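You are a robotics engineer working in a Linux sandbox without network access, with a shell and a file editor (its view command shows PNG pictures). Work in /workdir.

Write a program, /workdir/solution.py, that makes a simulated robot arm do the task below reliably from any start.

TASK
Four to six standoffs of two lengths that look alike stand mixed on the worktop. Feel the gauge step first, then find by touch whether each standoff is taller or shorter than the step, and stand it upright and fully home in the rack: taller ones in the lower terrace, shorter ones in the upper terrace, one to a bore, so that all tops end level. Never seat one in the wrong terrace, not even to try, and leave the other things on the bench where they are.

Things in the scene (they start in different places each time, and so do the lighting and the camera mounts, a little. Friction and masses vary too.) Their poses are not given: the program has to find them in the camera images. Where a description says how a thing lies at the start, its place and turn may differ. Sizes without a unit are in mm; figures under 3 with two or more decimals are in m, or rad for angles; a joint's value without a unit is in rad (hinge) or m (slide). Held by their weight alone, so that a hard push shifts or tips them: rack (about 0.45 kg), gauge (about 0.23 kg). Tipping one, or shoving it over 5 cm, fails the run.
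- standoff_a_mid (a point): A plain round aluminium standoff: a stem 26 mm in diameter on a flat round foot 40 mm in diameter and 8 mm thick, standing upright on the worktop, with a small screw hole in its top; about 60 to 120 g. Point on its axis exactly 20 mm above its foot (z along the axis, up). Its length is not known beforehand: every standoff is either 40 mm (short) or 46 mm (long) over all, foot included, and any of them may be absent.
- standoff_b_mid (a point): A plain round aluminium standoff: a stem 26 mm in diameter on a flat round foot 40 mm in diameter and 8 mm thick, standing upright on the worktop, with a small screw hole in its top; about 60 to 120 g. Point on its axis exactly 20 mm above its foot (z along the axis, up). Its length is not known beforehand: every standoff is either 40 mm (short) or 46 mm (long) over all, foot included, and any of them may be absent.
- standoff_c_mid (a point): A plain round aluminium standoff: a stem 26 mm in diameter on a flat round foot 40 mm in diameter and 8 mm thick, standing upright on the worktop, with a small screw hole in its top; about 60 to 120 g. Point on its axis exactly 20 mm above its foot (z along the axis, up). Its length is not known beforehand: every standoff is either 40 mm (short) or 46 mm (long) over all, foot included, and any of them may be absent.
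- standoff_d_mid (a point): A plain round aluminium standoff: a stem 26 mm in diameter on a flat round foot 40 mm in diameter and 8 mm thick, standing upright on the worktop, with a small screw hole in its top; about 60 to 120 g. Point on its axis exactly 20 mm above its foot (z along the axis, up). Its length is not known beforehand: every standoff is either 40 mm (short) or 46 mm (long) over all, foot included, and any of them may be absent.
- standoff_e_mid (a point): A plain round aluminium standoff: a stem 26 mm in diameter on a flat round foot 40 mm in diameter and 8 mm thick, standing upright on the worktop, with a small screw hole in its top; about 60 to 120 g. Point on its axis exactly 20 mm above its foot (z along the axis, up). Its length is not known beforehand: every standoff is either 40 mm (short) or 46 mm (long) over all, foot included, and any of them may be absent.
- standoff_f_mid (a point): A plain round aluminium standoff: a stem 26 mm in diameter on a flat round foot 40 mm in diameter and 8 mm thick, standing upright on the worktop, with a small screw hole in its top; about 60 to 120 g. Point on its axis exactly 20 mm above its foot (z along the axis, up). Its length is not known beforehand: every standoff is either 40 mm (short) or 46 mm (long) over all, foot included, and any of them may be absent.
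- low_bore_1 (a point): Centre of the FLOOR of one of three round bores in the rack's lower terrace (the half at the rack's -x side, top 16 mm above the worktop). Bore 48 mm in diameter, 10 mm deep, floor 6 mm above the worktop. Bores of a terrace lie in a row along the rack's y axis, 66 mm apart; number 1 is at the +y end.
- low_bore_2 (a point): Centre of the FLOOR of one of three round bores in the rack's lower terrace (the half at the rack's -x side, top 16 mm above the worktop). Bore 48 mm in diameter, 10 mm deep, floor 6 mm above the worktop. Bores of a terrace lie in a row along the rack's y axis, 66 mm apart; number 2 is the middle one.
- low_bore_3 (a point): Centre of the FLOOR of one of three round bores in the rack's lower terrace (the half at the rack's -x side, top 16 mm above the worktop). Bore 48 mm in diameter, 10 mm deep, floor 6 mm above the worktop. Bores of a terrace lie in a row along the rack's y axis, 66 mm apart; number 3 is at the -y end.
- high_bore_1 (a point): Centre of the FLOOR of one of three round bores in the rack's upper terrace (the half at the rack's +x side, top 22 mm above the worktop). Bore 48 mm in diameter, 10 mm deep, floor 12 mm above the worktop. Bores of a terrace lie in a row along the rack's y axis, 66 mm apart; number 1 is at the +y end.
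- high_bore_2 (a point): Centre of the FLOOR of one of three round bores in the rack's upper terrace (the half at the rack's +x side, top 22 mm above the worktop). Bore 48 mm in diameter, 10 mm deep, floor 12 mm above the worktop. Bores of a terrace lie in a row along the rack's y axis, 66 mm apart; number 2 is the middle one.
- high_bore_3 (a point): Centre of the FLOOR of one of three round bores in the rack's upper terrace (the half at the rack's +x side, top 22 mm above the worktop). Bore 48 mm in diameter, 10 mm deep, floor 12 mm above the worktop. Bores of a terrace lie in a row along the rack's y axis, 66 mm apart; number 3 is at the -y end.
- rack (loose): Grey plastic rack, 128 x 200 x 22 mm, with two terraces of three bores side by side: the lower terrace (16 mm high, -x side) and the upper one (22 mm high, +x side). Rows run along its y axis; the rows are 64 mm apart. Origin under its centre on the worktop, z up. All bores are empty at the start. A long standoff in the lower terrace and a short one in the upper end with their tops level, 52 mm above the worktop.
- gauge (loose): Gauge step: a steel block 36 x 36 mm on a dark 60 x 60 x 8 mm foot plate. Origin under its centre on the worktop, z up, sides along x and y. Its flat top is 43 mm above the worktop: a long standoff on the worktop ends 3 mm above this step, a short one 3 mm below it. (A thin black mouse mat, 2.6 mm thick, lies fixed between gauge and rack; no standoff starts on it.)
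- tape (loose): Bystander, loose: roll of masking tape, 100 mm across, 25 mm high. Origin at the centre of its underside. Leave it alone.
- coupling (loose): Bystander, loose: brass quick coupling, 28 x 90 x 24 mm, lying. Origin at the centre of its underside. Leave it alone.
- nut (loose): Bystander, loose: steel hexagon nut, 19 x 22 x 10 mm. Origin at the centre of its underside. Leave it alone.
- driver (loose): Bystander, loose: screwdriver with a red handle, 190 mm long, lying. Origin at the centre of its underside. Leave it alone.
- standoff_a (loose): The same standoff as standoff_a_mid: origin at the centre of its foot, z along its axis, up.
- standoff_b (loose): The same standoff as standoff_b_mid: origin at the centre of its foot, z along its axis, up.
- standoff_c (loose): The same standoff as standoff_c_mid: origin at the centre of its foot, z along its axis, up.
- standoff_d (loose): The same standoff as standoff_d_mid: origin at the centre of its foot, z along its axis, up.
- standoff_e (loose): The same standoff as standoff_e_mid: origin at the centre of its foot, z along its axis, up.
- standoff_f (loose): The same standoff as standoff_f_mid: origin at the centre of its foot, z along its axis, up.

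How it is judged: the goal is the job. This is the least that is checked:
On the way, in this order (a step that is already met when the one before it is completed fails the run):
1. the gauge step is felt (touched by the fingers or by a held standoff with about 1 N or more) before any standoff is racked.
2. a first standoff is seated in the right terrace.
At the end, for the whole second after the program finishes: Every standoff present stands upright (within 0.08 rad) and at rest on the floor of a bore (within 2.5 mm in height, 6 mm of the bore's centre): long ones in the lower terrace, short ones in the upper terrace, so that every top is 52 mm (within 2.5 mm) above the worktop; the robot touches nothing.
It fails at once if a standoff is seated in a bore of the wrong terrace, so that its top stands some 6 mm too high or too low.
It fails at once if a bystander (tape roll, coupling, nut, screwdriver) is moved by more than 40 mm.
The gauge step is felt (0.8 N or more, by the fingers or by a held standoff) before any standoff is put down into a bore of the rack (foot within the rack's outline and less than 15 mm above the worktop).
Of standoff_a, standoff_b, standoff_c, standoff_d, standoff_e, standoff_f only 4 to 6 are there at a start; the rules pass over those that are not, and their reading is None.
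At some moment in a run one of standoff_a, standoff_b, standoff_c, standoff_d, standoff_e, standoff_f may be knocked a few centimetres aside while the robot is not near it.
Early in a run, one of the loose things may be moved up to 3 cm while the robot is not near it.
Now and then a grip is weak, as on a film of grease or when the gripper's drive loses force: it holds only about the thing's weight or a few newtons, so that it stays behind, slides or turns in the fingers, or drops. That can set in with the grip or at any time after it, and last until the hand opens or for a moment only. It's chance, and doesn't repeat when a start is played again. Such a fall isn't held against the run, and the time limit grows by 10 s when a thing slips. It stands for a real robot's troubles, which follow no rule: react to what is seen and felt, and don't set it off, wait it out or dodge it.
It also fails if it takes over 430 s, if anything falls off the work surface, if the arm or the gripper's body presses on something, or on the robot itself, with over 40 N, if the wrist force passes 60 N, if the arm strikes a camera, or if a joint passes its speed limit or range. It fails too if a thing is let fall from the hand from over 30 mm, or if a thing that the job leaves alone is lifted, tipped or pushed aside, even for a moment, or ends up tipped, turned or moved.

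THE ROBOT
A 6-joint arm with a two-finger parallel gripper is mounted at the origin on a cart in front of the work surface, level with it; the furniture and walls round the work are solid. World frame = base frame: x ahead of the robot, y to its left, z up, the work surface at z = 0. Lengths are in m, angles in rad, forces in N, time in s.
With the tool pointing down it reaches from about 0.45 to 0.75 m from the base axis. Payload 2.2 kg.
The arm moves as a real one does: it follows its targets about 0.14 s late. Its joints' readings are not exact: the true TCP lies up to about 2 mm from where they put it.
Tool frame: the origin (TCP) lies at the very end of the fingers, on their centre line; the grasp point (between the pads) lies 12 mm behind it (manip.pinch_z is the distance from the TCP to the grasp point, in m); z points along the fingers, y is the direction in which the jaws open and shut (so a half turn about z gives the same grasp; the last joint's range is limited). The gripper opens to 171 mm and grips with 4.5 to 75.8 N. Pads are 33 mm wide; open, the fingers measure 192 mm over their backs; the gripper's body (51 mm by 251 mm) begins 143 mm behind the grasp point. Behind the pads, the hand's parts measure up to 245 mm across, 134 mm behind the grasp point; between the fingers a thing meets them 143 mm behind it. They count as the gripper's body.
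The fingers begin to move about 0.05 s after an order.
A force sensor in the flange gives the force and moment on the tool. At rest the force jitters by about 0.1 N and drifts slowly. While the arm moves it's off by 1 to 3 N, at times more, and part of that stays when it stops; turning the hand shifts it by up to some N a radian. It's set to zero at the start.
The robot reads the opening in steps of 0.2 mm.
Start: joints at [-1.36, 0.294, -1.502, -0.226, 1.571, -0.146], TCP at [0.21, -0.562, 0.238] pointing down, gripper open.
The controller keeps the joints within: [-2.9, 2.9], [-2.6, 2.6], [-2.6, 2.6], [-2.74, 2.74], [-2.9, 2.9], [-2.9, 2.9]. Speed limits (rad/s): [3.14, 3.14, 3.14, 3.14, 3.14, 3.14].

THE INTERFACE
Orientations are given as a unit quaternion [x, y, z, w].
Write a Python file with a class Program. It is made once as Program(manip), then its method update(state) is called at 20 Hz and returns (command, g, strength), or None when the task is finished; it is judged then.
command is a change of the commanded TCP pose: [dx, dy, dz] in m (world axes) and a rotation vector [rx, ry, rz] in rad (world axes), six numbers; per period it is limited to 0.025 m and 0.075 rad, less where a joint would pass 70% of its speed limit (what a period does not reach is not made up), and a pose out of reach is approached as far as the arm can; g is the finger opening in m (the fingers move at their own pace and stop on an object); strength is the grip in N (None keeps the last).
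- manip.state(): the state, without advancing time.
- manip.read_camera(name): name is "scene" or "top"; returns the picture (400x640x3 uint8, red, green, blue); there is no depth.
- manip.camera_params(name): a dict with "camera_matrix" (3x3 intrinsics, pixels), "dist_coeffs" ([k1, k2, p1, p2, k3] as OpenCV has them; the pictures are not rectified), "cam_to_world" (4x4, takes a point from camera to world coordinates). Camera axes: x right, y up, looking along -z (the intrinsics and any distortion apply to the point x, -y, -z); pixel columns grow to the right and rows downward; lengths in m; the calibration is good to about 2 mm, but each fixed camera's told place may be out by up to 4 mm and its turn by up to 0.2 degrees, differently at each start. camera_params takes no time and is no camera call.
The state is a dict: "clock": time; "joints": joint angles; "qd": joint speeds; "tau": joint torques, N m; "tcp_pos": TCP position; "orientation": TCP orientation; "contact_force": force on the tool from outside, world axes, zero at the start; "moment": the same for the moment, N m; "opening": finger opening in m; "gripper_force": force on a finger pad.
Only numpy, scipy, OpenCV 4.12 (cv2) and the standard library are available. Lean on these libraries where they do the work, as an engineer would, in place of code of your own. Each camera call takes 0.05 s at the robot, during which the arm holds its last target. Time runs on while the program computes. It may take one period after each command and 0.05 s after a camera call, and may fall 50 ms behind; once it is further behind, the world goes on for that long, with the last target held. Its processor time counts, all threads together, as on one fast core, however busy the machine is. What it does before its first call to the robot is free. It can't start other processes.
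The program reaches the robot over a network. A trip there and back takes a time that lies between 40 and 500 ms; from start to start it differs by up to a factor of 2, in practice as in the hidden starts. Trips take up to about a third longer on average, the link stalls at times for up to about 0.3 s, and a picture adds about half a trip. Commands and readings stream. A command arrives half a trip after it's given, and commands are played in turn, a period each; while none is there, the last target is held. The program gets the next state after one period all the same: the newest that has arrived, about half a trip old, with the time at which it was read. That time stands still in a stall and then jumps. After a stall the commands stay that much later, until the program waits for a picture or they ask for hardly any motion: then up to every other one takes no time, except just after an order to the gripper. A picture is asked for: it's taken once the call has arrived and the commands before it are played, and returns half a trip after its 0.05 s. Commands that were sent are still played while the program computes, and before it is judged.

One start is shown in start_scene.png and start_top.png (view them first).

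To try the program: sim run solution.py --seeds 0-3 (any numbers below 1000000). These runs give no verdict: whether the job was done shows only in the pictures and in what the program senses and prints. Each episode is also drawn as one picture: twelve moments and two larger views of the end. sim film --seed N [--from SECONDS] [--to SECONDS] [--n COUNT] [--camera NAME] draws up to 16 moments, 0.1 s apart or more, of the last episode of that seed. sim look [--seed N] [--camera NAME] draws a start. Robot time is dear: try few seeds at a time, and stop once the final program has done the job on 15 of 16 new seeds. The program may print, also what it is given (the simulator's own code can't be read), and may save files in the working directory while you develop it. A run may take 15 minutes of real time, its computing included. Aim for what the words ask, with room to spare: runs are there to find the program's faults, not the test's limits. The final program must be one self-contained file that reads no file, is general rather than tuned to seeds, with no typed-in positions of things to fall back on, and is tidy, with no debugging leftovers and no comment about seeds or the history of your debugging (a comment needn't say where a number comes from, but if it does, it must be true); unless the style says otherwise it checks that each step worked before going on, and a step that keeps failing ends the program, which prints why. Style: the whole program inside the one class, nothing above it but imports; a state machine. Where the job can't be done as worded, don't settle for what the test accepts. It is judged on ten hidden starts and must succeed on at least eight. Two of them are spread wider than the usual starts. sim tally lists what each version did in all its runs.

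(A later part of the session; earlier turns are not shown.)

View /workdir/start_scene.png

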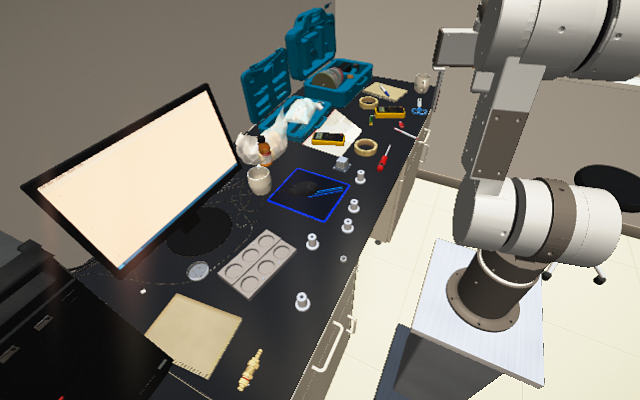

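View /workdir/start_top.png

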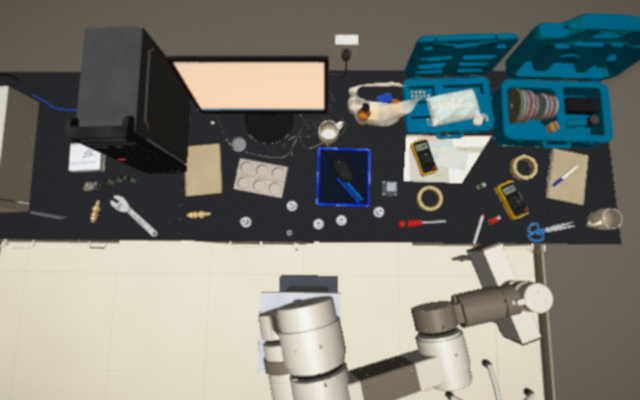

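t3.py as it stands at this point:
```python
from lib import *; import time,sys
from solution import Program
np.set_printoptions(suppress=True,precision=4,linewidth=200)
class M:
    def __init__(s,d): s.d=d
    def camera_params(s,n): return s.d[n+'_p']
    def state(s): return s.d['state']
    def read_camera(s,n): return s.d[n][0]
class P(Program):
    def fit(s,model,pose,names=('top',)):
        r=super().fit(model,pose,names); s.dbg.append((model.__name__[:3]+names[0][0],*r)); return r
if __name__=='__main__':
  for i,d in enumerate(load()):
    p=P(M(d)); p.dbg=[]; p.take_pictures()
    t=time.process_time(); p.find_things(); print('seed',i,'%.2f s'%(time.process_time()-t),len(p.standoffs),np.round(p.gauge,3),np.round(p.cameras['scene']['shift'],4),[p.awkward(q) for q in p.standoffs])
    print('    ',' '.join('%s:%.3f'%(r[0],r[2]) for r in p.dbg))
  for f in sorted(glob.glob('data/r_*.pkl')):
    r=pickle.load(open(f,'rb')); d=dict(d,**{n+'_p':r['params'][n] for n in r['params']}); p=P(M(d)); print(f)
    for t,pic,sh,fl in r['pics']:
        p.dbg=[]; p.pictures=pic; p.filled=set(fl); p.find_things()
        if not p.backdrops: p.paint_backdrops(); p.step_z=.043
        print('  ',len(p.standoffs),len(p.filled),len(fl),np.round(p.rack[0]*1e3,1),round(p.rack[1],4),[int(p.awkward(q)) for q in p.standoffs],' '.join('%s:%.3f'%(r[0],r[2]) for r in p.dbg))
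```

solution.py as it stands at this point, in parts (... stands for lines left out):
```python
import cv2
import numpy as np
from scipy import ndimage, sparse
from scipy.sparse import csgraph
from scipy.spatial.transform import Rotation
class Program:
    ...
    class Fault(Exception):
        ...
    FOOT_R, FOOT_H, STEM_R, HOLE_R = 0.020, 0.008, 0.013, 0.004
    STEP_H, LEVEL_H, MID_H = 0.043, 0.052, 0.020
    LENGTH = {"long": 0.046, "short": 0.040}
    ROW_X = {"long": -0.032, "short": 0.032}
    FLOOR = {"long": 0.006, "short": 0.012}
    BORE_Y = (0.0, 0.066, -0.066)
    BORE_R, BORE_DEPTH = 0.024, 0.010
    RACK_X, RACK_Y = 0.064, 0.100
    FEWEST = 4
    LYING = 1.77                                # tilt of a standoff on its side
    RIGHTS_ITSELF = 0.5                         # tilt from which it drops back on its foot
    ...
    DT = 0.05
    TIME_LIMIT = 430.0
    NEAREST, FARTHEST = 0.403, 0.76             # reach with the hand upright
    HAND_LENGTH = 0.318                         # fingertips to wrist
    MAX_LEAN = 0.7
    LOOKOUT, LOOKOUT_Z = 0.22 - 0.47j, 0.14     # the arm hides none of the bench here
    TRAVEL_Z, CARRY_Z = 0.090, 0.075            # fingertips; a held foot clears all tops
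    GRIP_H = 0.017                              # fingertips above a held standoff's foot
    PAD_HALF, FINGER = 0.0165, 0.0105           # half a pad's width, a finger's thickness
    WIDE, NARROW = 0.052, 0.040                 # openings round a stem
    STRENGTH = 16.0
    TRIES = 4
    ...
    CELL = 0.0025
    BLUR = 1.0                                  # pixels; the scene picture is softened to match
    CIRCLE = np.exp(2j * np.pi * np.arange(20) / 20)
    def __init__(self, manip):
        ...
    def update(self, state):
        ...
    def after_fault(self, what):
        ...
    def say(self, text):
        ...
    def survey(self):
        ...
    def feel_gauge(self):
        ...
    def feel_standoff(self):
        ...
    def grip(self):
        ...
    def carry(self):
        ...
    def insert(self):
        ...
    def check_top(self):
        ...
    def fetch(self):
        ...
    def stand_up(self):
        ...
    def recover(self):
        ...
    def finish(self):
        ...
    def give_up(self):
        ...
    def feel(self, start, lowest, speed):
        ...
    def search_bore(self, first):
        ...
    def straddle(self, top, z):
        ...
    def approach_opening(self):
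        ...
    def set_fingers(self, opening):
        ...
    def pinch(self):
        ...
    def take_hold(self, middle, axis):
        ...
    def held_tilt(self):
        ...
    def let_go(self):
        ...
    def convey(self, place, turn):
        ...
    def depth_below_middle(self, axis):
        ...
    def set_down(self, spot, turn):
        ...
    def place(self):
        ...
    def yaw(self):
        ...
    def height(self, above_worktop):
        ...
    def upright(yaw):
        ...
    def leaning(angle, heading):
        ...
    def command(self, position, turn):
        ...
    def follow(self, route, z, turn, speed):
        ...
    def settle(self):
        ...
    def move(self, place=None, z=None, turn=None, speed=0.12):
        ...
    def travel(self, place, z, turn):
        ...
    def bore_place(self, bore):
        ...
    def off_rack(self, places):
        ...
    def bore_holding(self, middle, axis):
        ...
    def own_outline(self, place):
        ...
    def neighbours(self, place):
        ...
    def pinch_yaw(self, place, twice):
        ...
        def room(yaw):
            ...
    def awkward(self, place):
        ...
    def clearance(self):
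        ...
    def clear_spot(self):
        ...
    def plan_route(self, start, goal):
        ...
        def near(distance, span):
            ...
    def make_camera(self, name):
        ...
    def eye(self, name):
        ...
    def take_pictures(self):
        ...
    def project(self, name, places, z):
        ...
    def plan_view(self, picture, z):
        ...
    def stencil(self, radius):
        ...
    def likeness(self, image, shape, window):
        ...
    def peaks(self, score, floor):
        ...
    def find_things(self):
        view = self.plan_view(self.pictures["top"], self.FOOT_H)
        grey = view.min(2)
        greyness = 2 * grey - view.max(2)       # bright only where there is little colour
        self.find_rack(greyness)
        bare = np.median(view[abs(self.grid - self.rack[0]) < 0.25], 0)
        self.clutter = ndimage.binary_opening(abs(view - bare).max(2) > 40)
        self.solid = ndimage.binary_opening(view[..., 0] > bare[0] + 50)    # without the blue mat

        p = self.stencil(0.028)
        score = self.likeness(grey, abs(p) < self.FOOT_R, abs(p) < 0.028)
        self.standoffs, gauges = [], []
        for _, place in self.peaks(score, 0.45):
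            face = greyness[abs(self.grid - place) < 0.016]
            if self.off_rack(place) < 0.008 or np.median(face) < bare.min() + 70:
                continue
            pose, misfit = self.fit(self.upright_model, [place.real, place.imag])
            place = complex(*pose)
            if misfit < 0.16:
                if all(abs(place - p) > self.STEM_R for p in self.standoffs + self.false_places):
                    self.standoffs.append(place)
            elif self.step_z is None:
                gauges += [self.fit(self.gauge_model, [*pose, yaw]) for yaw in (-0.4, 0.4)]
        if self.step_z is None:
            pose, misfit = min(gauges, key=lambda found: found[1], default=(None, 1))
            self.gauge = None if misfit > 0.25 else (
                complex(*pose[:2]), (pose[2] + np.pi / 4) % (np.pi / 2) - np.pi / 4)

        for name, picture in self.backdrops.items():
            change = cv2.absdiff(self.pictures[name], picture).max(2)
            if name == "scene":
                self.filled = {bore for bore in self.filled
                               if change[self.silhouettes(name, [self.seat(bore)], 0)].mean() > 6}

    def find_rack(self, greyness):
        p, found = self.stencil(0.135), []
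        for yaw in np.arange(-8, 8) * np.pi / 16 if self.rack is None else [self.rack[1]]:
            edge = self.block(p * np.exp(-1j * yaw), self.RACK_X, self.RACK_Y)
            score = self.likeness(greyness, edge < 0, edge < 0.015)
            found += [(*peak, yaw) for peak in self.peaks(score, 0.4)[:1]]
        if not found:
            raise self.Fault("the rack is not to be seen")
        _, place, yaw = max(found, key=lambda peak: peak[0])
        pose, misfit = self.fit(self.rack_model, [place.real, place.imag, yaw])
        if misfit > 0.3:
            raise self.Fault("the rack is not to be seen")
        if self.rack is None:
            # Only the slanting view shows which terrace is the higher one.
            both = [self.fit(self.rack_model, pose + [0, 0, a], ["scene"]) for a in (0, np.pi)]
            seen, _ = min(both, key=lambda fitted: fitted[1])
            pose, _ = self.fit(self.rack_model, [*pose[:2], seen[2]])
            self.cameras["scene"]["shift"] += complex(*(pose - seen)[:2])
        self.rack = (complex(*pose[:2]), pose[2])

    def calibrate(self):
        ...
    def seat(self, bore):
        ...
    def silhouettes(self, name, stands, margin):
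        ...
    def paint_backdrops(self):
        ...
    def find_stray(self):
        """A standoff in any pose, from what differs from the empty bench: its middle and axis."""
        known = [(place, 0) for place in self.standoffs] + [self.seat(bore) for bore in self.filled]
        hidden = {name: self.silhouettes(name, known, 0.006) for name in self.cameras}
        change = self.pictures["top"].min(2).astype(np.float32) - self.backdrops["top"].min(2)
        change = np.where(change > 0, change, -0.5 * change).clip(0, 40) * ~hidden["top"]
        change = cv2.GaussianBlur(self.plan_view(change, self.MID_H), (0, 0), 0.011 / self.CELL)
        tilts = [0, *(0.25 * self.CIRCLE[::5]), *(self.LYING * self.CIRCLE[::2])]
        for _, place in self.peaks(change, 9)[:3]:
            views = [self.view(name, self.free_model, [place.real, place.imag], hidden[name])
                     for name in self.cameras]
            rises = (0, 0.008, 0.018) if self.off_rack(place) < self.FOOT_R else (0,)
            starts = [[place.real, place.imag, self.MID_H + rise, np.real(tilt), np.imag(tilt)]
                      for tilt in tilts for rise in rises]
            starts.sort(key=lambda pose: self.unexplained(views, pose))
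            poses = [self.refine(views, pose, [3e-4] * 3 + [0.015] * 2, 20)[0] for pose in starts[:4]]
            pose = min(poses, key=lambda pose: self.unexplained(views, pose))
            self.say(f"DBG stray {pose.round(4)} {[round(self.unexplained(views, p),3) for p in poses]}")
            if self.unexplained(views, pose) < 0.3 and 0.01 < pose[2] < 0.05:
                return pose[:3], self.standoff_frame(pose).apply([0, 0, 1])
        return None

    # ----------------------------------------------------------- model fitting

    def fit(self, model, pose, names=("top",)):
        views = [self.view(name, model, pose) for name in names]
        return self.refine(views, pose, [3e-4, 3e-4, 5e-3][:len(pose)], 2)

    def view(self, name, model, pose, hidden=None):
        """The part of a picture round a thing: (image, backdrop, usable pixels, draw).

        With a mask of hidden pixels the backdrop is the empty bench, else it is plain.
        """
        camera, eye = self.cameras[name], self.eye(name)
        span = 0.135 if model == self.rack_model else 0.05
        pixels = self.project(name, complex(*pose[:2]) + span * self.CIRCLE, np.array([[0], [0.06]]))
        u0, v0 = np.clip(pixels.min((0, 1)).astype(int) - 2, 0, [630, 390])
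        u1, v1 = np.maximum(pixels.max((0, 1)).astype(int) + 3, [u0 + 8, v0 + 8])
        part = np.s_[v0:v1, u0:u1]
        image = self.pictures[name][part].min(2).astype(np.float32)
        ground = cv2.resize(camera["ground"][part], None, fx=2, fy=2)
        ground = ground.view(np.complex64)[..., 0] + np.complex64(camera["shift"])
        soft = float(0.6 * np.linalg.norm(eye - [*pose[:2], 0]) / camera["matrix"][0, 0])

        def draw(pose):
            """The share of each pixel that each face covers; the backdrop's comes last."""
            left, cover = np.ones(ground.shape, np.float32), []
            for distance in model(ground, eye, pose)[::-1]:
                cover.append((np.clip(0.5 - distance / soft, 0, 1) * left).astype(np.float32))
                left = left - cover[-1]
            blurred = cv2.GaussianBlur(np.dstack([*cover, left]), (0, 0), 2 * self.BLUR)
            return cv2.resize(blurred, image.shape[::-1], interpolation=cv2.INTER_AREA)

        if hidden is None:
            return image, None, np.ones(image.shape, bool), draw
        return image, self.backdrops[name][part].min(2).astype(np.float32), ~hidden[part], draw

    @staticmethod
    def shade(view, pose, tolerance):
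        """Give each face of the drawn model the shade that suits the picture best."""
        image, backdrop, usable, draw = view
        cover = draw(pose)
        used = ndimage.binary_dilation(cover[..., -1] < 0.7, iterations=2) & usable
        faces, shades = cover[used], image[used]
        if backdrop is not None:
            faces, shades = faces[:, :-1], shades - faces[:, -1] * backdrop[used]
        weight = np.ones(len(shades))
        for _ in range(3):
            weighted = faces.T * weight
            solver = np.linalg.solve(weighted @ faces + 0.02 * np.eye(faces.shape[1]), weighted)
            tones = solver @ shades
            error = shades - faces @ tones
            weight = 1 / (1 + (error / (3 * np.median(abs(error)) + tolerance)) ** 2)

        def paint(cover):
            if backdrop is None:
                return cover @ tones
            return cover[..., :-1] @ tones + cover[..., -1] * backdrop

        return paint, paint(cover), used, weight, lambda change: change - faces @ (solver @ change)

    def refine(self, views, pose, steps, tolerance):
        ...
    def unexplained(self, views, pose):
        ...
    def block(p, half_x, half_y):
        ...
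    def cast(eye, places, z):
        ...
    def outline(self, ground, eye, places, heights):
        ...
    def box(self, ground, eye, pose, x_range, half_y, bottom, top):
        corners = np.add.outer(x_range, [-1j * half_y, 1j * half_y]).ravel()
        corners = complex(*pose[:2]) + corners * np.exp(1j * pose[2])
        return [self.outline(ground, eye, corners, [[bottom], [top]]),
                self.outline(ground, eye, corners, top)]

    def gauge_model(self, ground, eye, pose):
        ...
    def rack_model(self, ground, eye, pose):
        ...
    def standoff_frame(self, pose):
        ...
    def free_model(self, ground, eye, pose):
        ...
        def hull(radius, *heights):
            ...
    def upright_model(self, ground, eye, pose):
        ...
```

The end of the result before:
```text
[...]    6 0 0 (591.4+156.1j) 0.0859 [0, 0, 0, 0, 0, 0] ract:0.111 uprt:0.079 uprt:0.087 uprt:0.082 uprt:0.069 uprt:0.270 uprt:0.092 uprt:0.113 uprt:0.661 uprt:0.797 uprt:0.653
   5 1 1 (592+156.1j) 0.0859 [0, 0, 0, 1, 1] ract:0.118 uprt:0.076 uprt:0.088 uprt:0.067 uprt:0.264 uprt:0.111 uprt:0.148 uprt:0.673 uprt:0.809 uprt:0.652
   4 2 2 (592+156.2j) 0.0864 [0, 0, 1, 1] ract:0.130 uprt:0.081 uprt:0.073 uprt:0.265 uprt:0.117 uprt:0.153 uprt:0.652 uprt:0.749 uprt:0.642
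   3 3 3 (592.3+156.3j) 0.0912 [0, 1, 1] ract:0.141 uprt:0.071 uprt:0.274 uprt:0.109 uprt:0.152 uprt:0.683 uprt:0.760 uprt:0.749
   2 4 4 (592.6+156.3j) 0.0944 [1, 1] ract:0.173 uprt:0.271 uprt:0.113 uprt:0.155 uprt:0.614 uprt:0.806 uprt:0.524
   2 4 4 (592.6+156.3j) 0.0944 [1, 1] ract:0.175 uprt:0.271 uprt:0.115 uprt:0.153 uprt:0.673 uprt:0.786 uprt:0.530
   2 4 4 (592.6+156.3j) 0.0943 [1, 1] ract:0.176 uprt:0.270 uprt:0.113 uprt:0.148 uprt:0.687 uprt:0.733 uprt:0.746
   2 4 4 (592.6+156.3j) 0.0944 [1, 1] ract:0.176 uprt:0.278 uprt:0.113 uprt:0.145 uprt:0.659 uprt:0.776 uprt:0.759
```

```bash
cd /workdir; python3 - <<'E'
s=open('solution.py').read()
def rep(a,b):
    global s
    assert s.count(a)==1,(s.count(a),a); s=s.replace(a,b)
rep('''        for _, place in self.peaks(score, 0.45):
            face = greyness[abs(self.grid - place) < 0.016]
            if self.off_rack(place) < 0.008 or np.median(face) < bare.min() + 70:
                continue
            pose, misfit = self.fit(self.upright_model, [place.real, place.imag])
            place = complex(*pose)
            if misfit < 0.16:
                if all(abs(place - p) > self.STEM_R for p in self.standoffs + self.false_places):
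                    self.standoffs.append(place)
            elif self.step_z is None:
                gauges += [self.fit(self.gauge_model, [*pose, yaw]) for yaw in (-0.4, 0.4)]
''','''
        def bright_spot(place, inner, outer):
            radius = abs(self.grid - place)
            return (np.quantile(greyness[radius < inner], 0.3) > bare.min() + 60
                    and np.quantile(grey[abs(radius - outer) < self.CELL], 0.35) < bare.min() + 30)

        for likeness, peak in self.peaks(score, 0.45):
            if self.off_rack(peak) < 0.008 or not bright_spot(peak, 0.016, 0.034):
                continue
            pose, misfit = self.fit(self.upright_model, [peak.real, peak.imag])
            place = complex(*pose)
            if misfit < 0.2 and abs(place - peak) < 0.008 and bright_spot(place, 0.019, 0.028):
                if all(abs(place - p) > self.STEM_R for p in self.standoffs + self.false_places):
                    self.standoffs.append(place)
            elif self.step_z is None and likeness > 0.65:
                gauges += [self.fit(self.gauge_model, [*pose, yaw]) for yaw in (-0.4, 0.4)]
''')
rep('''        return [self.outline(ground, eye, corners, [[bottom], [top]]),
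                self.outline(ground, eye, corners, top)]
''','''        view = (complex(*eye[:2]) - corners.mean()) * np.exp(-1j * pose[2])
        end = corners[2:] if view.real > 0 else corners[:2]
        return [self.outline(ground, eye, corners, [[bottom], [top]]),
                self.outline(ground, eye, end, [[bottom], [top]]),
                self.outline(ground, eye, corners, top)]
''')
rep('''    def fit(self, model, pose, names=("top",)):
        views = [self.view(name, model, pose) for name in names]
        return self.refine(views, pose, [3e-4, 3e-4, 5e-3][:len(pose)], 2)

    def view(self, name, model, pose, hidden=None):
        """The part of a picture round a thing: (image, backdrop, usable pixels, draw).

        With a mask of hidden pixels the backdrop is the empty bench, else it is plain.
        """
''','''    def fit(self, model, pose, name="top", stands=()):
        """Fit a thing that stands on the worktop, in one picture."""
        view = self.view(name, model, pose, stands)
        return self.refine([view], pose, [3e-4, 3e-4, 5e-3][:len(pose)], 2 if name == "top" else 10)

    def view(self, name, model, pose, stands, backdrop=None):
        """The part of a picture round a thing: (image, backdrop, usable pixels, draw).

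        Pixels covered by the known standoffs in stands are not used. Without a
        backdrop the thing is taken to be seen against a plain ground.
        """
''')
rep('''        if hidden is None:
            return image, None, np.ones(image.shape, bool), draw
        return image, self.backdrops[name][part].min(2).astype(np.float32), ~hidden[part], draw
''','''        if backdrop is not None:
            backdrop = backdrop[part].min(2).astype(np.float32)
        return image, backdrop, ~self.silhouettes(name, stands, 0.006)[part], draw
''')
rep('''        hidden = {name: self.silhouettes(name, known, 0.006) for name in self.cameras}
''','')
rep('''.clip(0, 40) * ~hidden["top"]
''','''.clip(0, 40)
        change[self.silhouettes("top", known, 0.006)] = 0
''')
rep('''self.view(name, self.free_model, [place.real, place.imag], hidden[name])
                     for name in self.cameras]''','''self.view(name, self.free_model, [place.real, place.imag], known, backdrop)
                     for name, backdrop in self.backdrops.items()]''')
rep('''pose + [0, 0, a], ["scene"])''','''pose + [0, 0, a], "scene")''')
rep('''        pose, misfit = self.fit(self.rack_model, [place.real, place.imag, yaw])
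''','''        seated = [self.seat(bore) for bore in self.filled]
        pose, misfit = self.fit(self.rack_model, [place.real, place.imag, yaw], stands=seated)
''')
rep('''        for name, picture in self.backdrops.items():
            change = cv2.absdiff(self.pictures[name], picture).max(2)
            if name == "scene":
                self.filled = {bore for bore in self.filled
                               if change[self.silhouettes(name, [self.seat(bore)], 0)].mean() > 6}
''','''        if self.filled:
            change = cv2.absdiff(self.pictures["scene"], self.backdrops["scene"]).max(2)
            self.filled = {bore for bore in self.filled
                           if change[self.silhouettes("scene", [self.seat(bore)], 0)].mean() > 6}
''')
open('solution.py','w').write(s)
s=open('t3.py').read()
s=s.replace("names=('top',)):","name='top',stands=()):").replace("pose,names); s.dbg.append((model.__name__[:3]+names[0][0]","pose,name,stands); s.dbg.append((model.__name__[:3]+name[0]")
s+='''    # seated offsets seen by the scene camera alone
    known=[p.seat(b) for b in p.filled]
    rp,_=p.fit(p.rack_model,[p.rack[0].real,p.rack[0].imag,p.rack[1]],'scene',known); p.rack=(complex(*rp[:2]),rp[2])
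    out=[]
    for b in p.filled:
        c=p.bore_place(b); z=p.FLOOR[b[0]]; p.STEP_H=p.LENGTH[b[0]]
        model=lambda g,e,q:p.free_model(g,e,np.array([*q,z+.02,0,0]))[2:]
        v=p.view('scene',model,[c.real,c.imag],[p.seat(o) for o in p.filled if o!=b])
        model=lambda g,e,q:p.free_model(g,e,np.array([*q,z+.02,0,0]))[1:]
        v=p.view('scene',model,[c.real,c.imag],[])
        q,_=p.refine([v],[c.real,c.imag],[3e-4]*2,10); out.append((complex(*q)-c)*1e3)
    print('  seated offsets mm',np.round(out,1))
'''
open('t3.py','w').write(s)
E
python3 t3.py | cut -c1-230
```

```text
seed 0 2.16 s 6 [0.461-0.32j 0.335+0.j  ] (0.0085+0.0014j) [False, False, False, False, False, False]
     ract:0.066 racs:0.065 racs:0.174 ract:0.064 uprt:0.088 uprt:0.091 uprt:0.101 uprt:0.094 uprt:0.080 uprt:0.279 gaut:0.128 gaut:0.101 uprt:0.087 uprt:0.677 uprt:0.761 uprt:0.638 uprt:0.510
seed 1 2.14 s 4 [0.519-0.36j 0.01 +0.j  ] (-0.0033+0.002j) [False, False, False, False]
     ract:0.063 racs:0.053 racs:0.181 ract:0.063 uprt:0.072 uprt:0.073 uprt:0.083 uprt:0.242 gaut:0.115 gaut:0.114 uprt:0.112 uprt:0.680 uprt:0.810 uprt:0.577 uprt:0.551
seed 2 2.10 s 5 [0.567-0.34j 0.18 +0.j  ] (-0.0011-0.0024j) [False, False, False, False, False]
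     ract:0.082 racs:0.070 racs:0.217 ract:0.082 uprt:0.083 uprt:0.075 uprt:0.077 uprt:0.080 uprt:0.323 gaut:0.120 gaut:0.117 uprt:0.070 uprt:0.623 gaut:0.385 gaut:0.357 uprt:0.767 uprt:0.651
seed 3 1.77 s 6 [0.526-0.356j 0.286+0.j   ] (0.0076-0.0038j) [False, False, False, False, False, False]
     ract:0.104 racs:0.074 racs:0.179 ract:0.104 uprt:0.081 uprt:0.083 uprt:0.098 uprt:0.070 uprt:0.101 uprt:0.276 gaut:0.090 gaut:0.088 uprt:0.114 uprt:0.681 uprt:0.797 uprt:0.619
seed 4 2.21 s 6 [0.561-0.364j 0.15 +0.j   ] (-0.0005+0.0039j) [False, False, False, False, False, False]
     ract:0.065 racs:0.061 racs:0.206 ract:0.065 uprt:0.079 uprt:0.091 uprt:0.092 uprt:0.080 uprt:0.092 uprt:0.282 gaut:0.094 gaut:0.094 uprt:0.101 uprt:0.672 uprt:0.627 uprt:0.799 uprt:0.416 uprt:0.291
seed 5 2.16 s 6 [ 0.54 -0.353j -0.277+0.j   ] (-0.0004+0.0011j) [False, False, False, False, False, False]
     ract:0.077 racs:0.079 racs:0.243 ract:0.077 uprt:0.078 uprt:0.081 uprt:0.089 uprt:0.080 uprt:0.101 uprt:0.093 uprt:0.263 gaut:0.101 gaut:0.106 uprt:0.668 gaut:0.460 gaut:0.392 uprt:0.641 uprt:0.730 uprt:0.532
seed 6 2.63 s 4 [ 0.564-0.369j -0.101+0.j   ] (-0.0057-0.0013j) [False, False, False, False]
     ract:0.074 racs:0.073 racs:0.174 ract:0.074 uprt:0.069 uprt:0.068 uprt:0.076 uprt:0.258 gaut:0.100 gaut:0.100 uprt:0.073 uprt:0.642 uprt:0.764 uprt:0.746
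seed 7 1.85 s 5 [0.535-0.391j 0.266+0.j   ] (0.0009-0.0008j) [False, False, False, False, False]
     ract:0.062 racs:0.053 racs:0.203 ract:0.061 uprt:0.094 uprt:0.082 uprt:0.065 uprt:0.089 uprt:0.100 uprt:0.284 gaut:0.113 gaut:0.109 uprt:0.743 gaut:0.453 gaut:0.381 uprt:0.803 uprt:0.574 uprt:0.379 uprt:0.168
seed 8 1.92 s 5 [0.56 -0.337j 0.295+0.j   ] (-0.0012+0.0026j) [False, False, False, False, False]
     ract:0.078 racs:0.074 racs:0.249 ract:0.078 uprt:0.122 uprt:0.101 uprt:0.087 uprt:0.109 uprt:0.270 gaut:0.105 gaut:0.103 uprt:0.095 uprt:0.604 uprt:0.698 uprt:0.625 uprt:0.563
seed 9 1.93 s 4 [0.547-0.387j 0.365+0.j   ] (0.0073-0.0013j) [False, False, False, False]
     ract:0.071 racs:0.063 racs:0.177 ract:0.072 uprt:0.092 uprt:0.094 uprt:0.085 uprt:0.091 uprt:0.245 gaut:0.179 gaut:0.103 uprt:0.654 gaut:0.407 gaut:0.338 uprt:0.668 uprt:0.743
seed 10 1.87 s 5 [0.537-0.36j 0.223+0.j  ] (0.0008+0.0003j) [False, False, False, False, False]
     ract:0.075 racs:0.062 racs:0.214 ract:0.075 uprt:0.071 uprt:0.081 uprt:0.075 uprt:0.083 uprt:0.089 uprt:0.290 gaut:0.106 gaut:0.106 uprt:0.627 uprt:0.756 uprt:0.572 uprt:0.317
seed 11 1.78 s 6 [0.519-0.382j 0.338+0.j   ] (-0.0017-0.0008j) [False, False, False, False, False, False]
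     ract:0.070 racs:0.090 racs:0.206 ract:0.070 uprt:0.096 uprt:0.085 uprt:0.089 uprt:0.099 uprt:0.098 uprt:0.315 gaut:0.119 gaut:0.111 uprt:0.117 uprt:0.670 uprt:0.819 uprt:0.649
data/r_1799222993569.pkl
   6 0 0 (524.8+138.1j) 0.0156 [0, 0, 0, 0, 0, 0] ract:0.067 racs:0.064 racs:0.174 ract:0.067 uprt:0.087 uprt:0.089 uprt:0.095 uprt:0.089 uprt:0.083 uprt:0.282 gaut:0.118 gaut:0.097 uprt:0.083 uprt:0.685 uprt:0.796 uprt:0.660 uprt
   6 0 0 (524.9+138.1j) 0.0165 [0, 0, 0, 0, 0, 0] ract:0.067 uprt:0.085 uprt:0.087 uprt:0.094 uprt:0.091 uprt:0.293 uprt:0.084 uprt:0.089 uprt:0.663 uprt:0.768 uprt:0.617 uprt:0.528
   6 0 0 (524.9+138.2j) 0.0165 [0, 0, 0, 0, 0, 0] ract:0.066 uprt:0.084 uprt:0.088 uprt:0.099 uprt:0.094 uprt:0.295 uprt:0.088 uprt:0.085 uprt:0.660 uprt:0.789 uprt:0.645 uprt:0.506
   5 1 1 (524.9+138.2j) 0.0164 [0, 1, 1, 0, 0] ract:0.065 uprt:0.089 uprt:0.090 uprt:0.090 uprt:0.295 uprt:0.083 uprt:0.083 uprt:0.666 uprt:0.776 uprt:0.641 uprt:0.519
   4 2 2 (524.9+138.2j) 0.0166 [0, 0, 0, 0] ract:0.067 uprt:0.091 uprt:0.087 uprt:0.294 uprt:0.080 uprt:0.082 uprt:0.677 uprt:0.760 uprt:0.645 uprt:0.514
   3 3 3 (524.9+138.2j) 0.0164 [0, 0, 0] ract:0.063 uprt:0.087 uprt:0.088 uprt:0.266 uprt:0.091 uprt:0.648 uprt:0.764 uprt:0.662 uprt:0.532
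   2 4 4 (524.9+138.3j) 0.0165 [0, 0] ract:0.066 uprt:0.087 uprt:0.265 uprt:0.087 uprt:0.717 uprt:0.768 uprt:0.627 uprt:0.528
   1 5 5 (525+138.3j) 0.017 [0] ract:0.063 uprt:0.273 uprt:0.086 uprt:0.663 uprt:0.773 uprt:0.604 uprt:0.505
   0 6 6 (525+138.2j) 0.0165 [] ract:0.061 uprt:0.275 uprt:0.665 uprt:0.774 uprt:0.638 uprt:0.489
  seated offsets mm [-0.5-0.j  -0.3+0.1j -0.2-0.1j -0.3+1.1j -0.5-0.j  -0.8+1.4j]
data/r_1799223171939.pkl
   4 0 0 (564.6+71.2j) 0.1651 [0, 0, 0, 0] ract:0.063 racs:0.054 racs:0.182 ract:0.063 uprt:0.077 uprt:0.071 uprt:0.085 uprt:0.256 gaut:0.112 gaut:0.108 uprt:0.106 uprt:0.638 uprt:0.785 uprt:0.560 uprt:0.256
   4 0 0 (564.6+71.2j) 0.1653 [0, 0, 0, 0] ract:0.063 uprt:0.076 uprt:0.064 uprt:0.073 uprt:0.286 uprt:0.105 uprt:0.684 uprt:0.765 uprt:0.530 uprt:0.247
   4 0 0 (564.6+71.2j) 0.1651 [0, 0, 0, 0] ract:0.065 uprt:0.073 uprt:0.078 uprt:0.074 uprt:0.297 uprt:0.094 uprt:0.667 uprt:0.772 uprt:0.568 uprt:0.256
   3 1 1 (564.6+71.2j) 0.165 [1, 0, 0] ract:0.063 uprt:0.086 uprt:0.075 uprt:0.081 uprt:0.274 uprt:0.651 uprt:0.776 uprt:0.574 uprt:0.256
   3 1 1 (564.6+71.2j) 0.1649 [1, 0, 0] ract:0.062 uprt:0.089 uprt:0.075 uprt:0.079 uprt:0.289 uprt:0.596 uprt:0.815 uprt:0.524 uprt:0.239
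   3 1 1 (564.7+71.2j) 0.165 [1, 0, 0] ract:0.062 uprt:0.096 uprt:0.076 uprt:0.082 uprt:0.293 uprt:0.676 uprt:0.759 uprt:0.584 uprt:0.254
   3 1 1 (564.6+71.2j) 0.1647 [0, 1, 0] ract:0.063 uprt:0.072 uprt:0.082 uprt:0.079 uprt:0.282 uprt:0.642 uprt:0.766 uprt:0.599 uprt:0.251
  seated offsets mm [-1.1-0.8j]
data/r_1799223171961.pkl
   5 0 0 (605.5+181.4j) -0.173 [0, 0, 0, 0, 0] ract:0.082 racs:0.070 racs:0.222 ract:0.081 uprt:0.088 uprt:0.084 uprt:0.075 uprt:0.082 uprt:0.330 gaut:0.127 gaut:0.123 uprt:0.067 uprt:0.617 gaut:0.401 gaut:0.355 uprt:0.786 uprt:0.
   5 0 0 (605.5+181.4j) -0.1729 [0, 0, 0, 0, 0] ract:0.082 uprt:0.086 uprt:0.077 uprt:0.074 uprt:0.086 uprt:0.260 uprt:0.066 uprt:0.620 uprt:0.745 uprt:0.608
   5 0 0 (605.5+181.4j) -0.1728 [0, 0, 0, 0, 0] ract:0.080 uprt:0.087 uprt:0.081 uprt:0.079 uprt:0.082 uprt:0.238 uprt:0.061 uprt:0.610 uprt:0.749 uprt:0.636
   4 1 1 (605.6+181.4j) -0.1729 [0, 0, 0, 0] ract:0.082 uprt:0.087 uprt:0.079 uprt:0.077 uprt:0.247 uprt:0.075 uprt:0.668 uprt:0.782 uprt:0.630
   3 2 2 (605.7+181.5j) -0.1729 [0, 0, 0] ract:0.074 uprt:0.080 uprt:0.084 uprt:0.243 uprt:0.075 uprt:0.626 uprt:0.765 uprt:0.644
   2 3 3 (605.7+181.5j) -0.1727 [0, 0] ract:0.073 uprt:0.080 uprt:0.087 uprt:0.249 uprt:0.655 uprt:0.733 uprt:0.656
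   1 4 4 (605.7+181.5j) -0.173 [0] ract:0.072 uprt:0.081 uprt:0.252 uprt:0.666 uprt:0.738 uprt:0.633
   0 5 5 (605.7+181.5j) -0.1731 [] ract:0.061 uprt:0.252 uprt:0.610 uprt:0.729 uprt:0.633
  seated offsets mm [-0.2+0.3j -1.5+0.8j -1.1+0.5j -1. +0.7j -0.9+1.j ]
data/r_1799223171977.pkl
   6 0 0 (605.6+105.7j) -0.0087 [0, 0, 0, 0, 0, 0] ract:0.065 racs:0.060 racs:0.205 ract:0.066 uprt:0.078 uprt:0.087 uprt:0.089 uprt:0.081 uprt:0.102 uprt:0.261 gaut:0.091 gaut:0.089 uprt:0.103 uprt:0.679 uprt:0.650 uprt:0.795 upr
   6 0 0 (605.6+105.8j) -0.0089 [0, 0, 0, 0, 0, 0] ract:0.065 uprt:0.080 uprt:0.088 uprt:0.090 uprt:0.086 uprt:0.093 uprt:0.296 uprt:0.094 uprt:0.680 uprt:0.637 uprt:0.825 uprt:0.295
   6 0 0 (605.6+105.7j) -0.0089 [0, 0, 0, 0, 0, 0] ract:0.065 uprt:0.079 uprt:0.089 uprt:0.088 uprt:0.092 uprt:0.086 uprt:0.307 uprt:0.095 uprt:0.682 uprt:0.654 uprt:0.780 uprt:0.285
   5 1 1 (605.6+105.8j) -0.0088 [0, 0, 0, 0, 0] ract:0.062 uprt:0.078 uprt:0.091 uprt:0.090 uprt:0.085 uprt:0.322 uprt:0.101 uprt:0.737 uprt:0.646 uprt:0.781 uprt:0.308
   4 2 2 (605.6+105.8j) -0.0086 [0, 0, 0, 0] ract:0.061 uprt:0.080 uprt:0.086 uprt:0.090 uprt:0.083 uprt:0.321 uprt:0.745 uprt:0.611 uprt:0.784 uprt:0.268
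   3 3 3 (605.6+105.8j) -0.0091 [0, 0, 0] ract:0.059 uprt:0.080 uprt:0.085 uprt:0.089 uprt:0.312 uprt:0.737 uprt:0.632 uprt:0.801 uprt:0.292
   2 4 4 (605.6+105.8j) -0.0092 [0, 0] ract:0.057 uprt:0.091 uprt:0.086 uprt:0.315 uprt:0.659 uprt:0.712 uprt:0.791 uprt:0.301
   1 5 5 (605.7+105.8j) -0.009 [0] ract:0.059 uprt:0.083 uprt:0.310 uprt:0.695 uprt:0.723 uprt:0.786 uprt:0.282
   0 6 6 (605.8+105.8j) -0.0087 [] ract:0.059 uprt:0.314 uprt:0.680 uprt:0.666 uprt:0.796 uprt:0.266
  seated offsets mm [-1.4-0.3j -1.5-0.2j -0.1-0.2j -1.6+1.j  -1.3-0.2j -1.7+1.1j]
data/r_1799223171994.pkl
   6 0 0 (590.9+156.3j) 0.0863 [0, 0, 0, 0, 0, 0] ract:0.103 racs:0.074 racs:0.178 ract:0.104 uprt:0.078 uprt:0.084 uprt:0.097 uprt:0.070 uprt:0.092 uprt:0.286 gaut:0.090 gaut:0.088 uprt:0.117 uprt:0.681 uprt:0.756 uprt:0.747
   6 0 0 (591+156.4j) 0.0861 [0, 0, 0, 0, 0, 0] ract:0.103 uprt:0.082 uprt:0.078 uprt:0.090 uprt:0.068 uprt:0.265 uprt:0.095 uprt:0.116 uprt:0.683 uprt:0.800 uprt:0.640
   6 0 0 (590.9+156.4j) 0.0861 [0, 0, 0, 0, 0, 0] ract:0.101 uprt:0.079 uprt:0.087 uprt:0.082 uprt:0.069 uprt:0.270 uprt:0.092 uprt:0.113 uprt:0.661 uprt:0.797 uprt:0.653
   5 1 1 (591.6+156.4j) 0.0865 [0, 0, 0, 1, 1] ract:0.099 uprt:0.076 uprt:0.088 uprt:0.067 uprt:0.264 uprt:0.111 uprt:0.148 uprt:0.673 uprt:0.809 uprt:0.652
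   4 2 2 (591.6+156.5j) 0.0868 [0, 0, 1, 1] ract:0.101 uprt:0.081 uprt:0.073 uprt:0.265 uprt:0.117 uprt:0.153 uprt:0.652 uprt:0.749 uprt:0.642
   3 3 3 (591.8+156.4j) 0.0912 [0, 1, 1] ract:0.086 uprt:0.071 uprt:0.274 uprt:0.109 uprt:0.152 uprt:0.683 uprt:0.760 uprt:0.749
   2 4 4 (592+156.5j) 0.0932 [1, 1] ract:0.070 uprt:0.271 uprt:0.113 uprt:0.155 uprt:0.614 uprt:0.806 uprt:0.524
   2 4 4 (592+156.5j) 0.0932 [1, 1] ract:0.071 uprt:0.271 uprt:0.115 uprt:0.153 uprt:0.673 uprt:0.786 uprt:0.530
   2 4 4 (592+156.5j) 0.0931 [1, 1] ract:0.073 uprt:0.270 uprt:0.113 uprt:0.148 uprt:0.687 uprt:0.733 uprt:0.746
   2 4 4 (592+156.5j) 0.0931 [1, 1] ract:0.075 uprt:0.278 uprt:0.113 uprt:0.145 uprt:0.659 uprt:0.776 uprt:0.759
  seated offsets mm [-0.8+1.3j -1.2+2.8j -0.8+1.1j -1. +2.9j]
```

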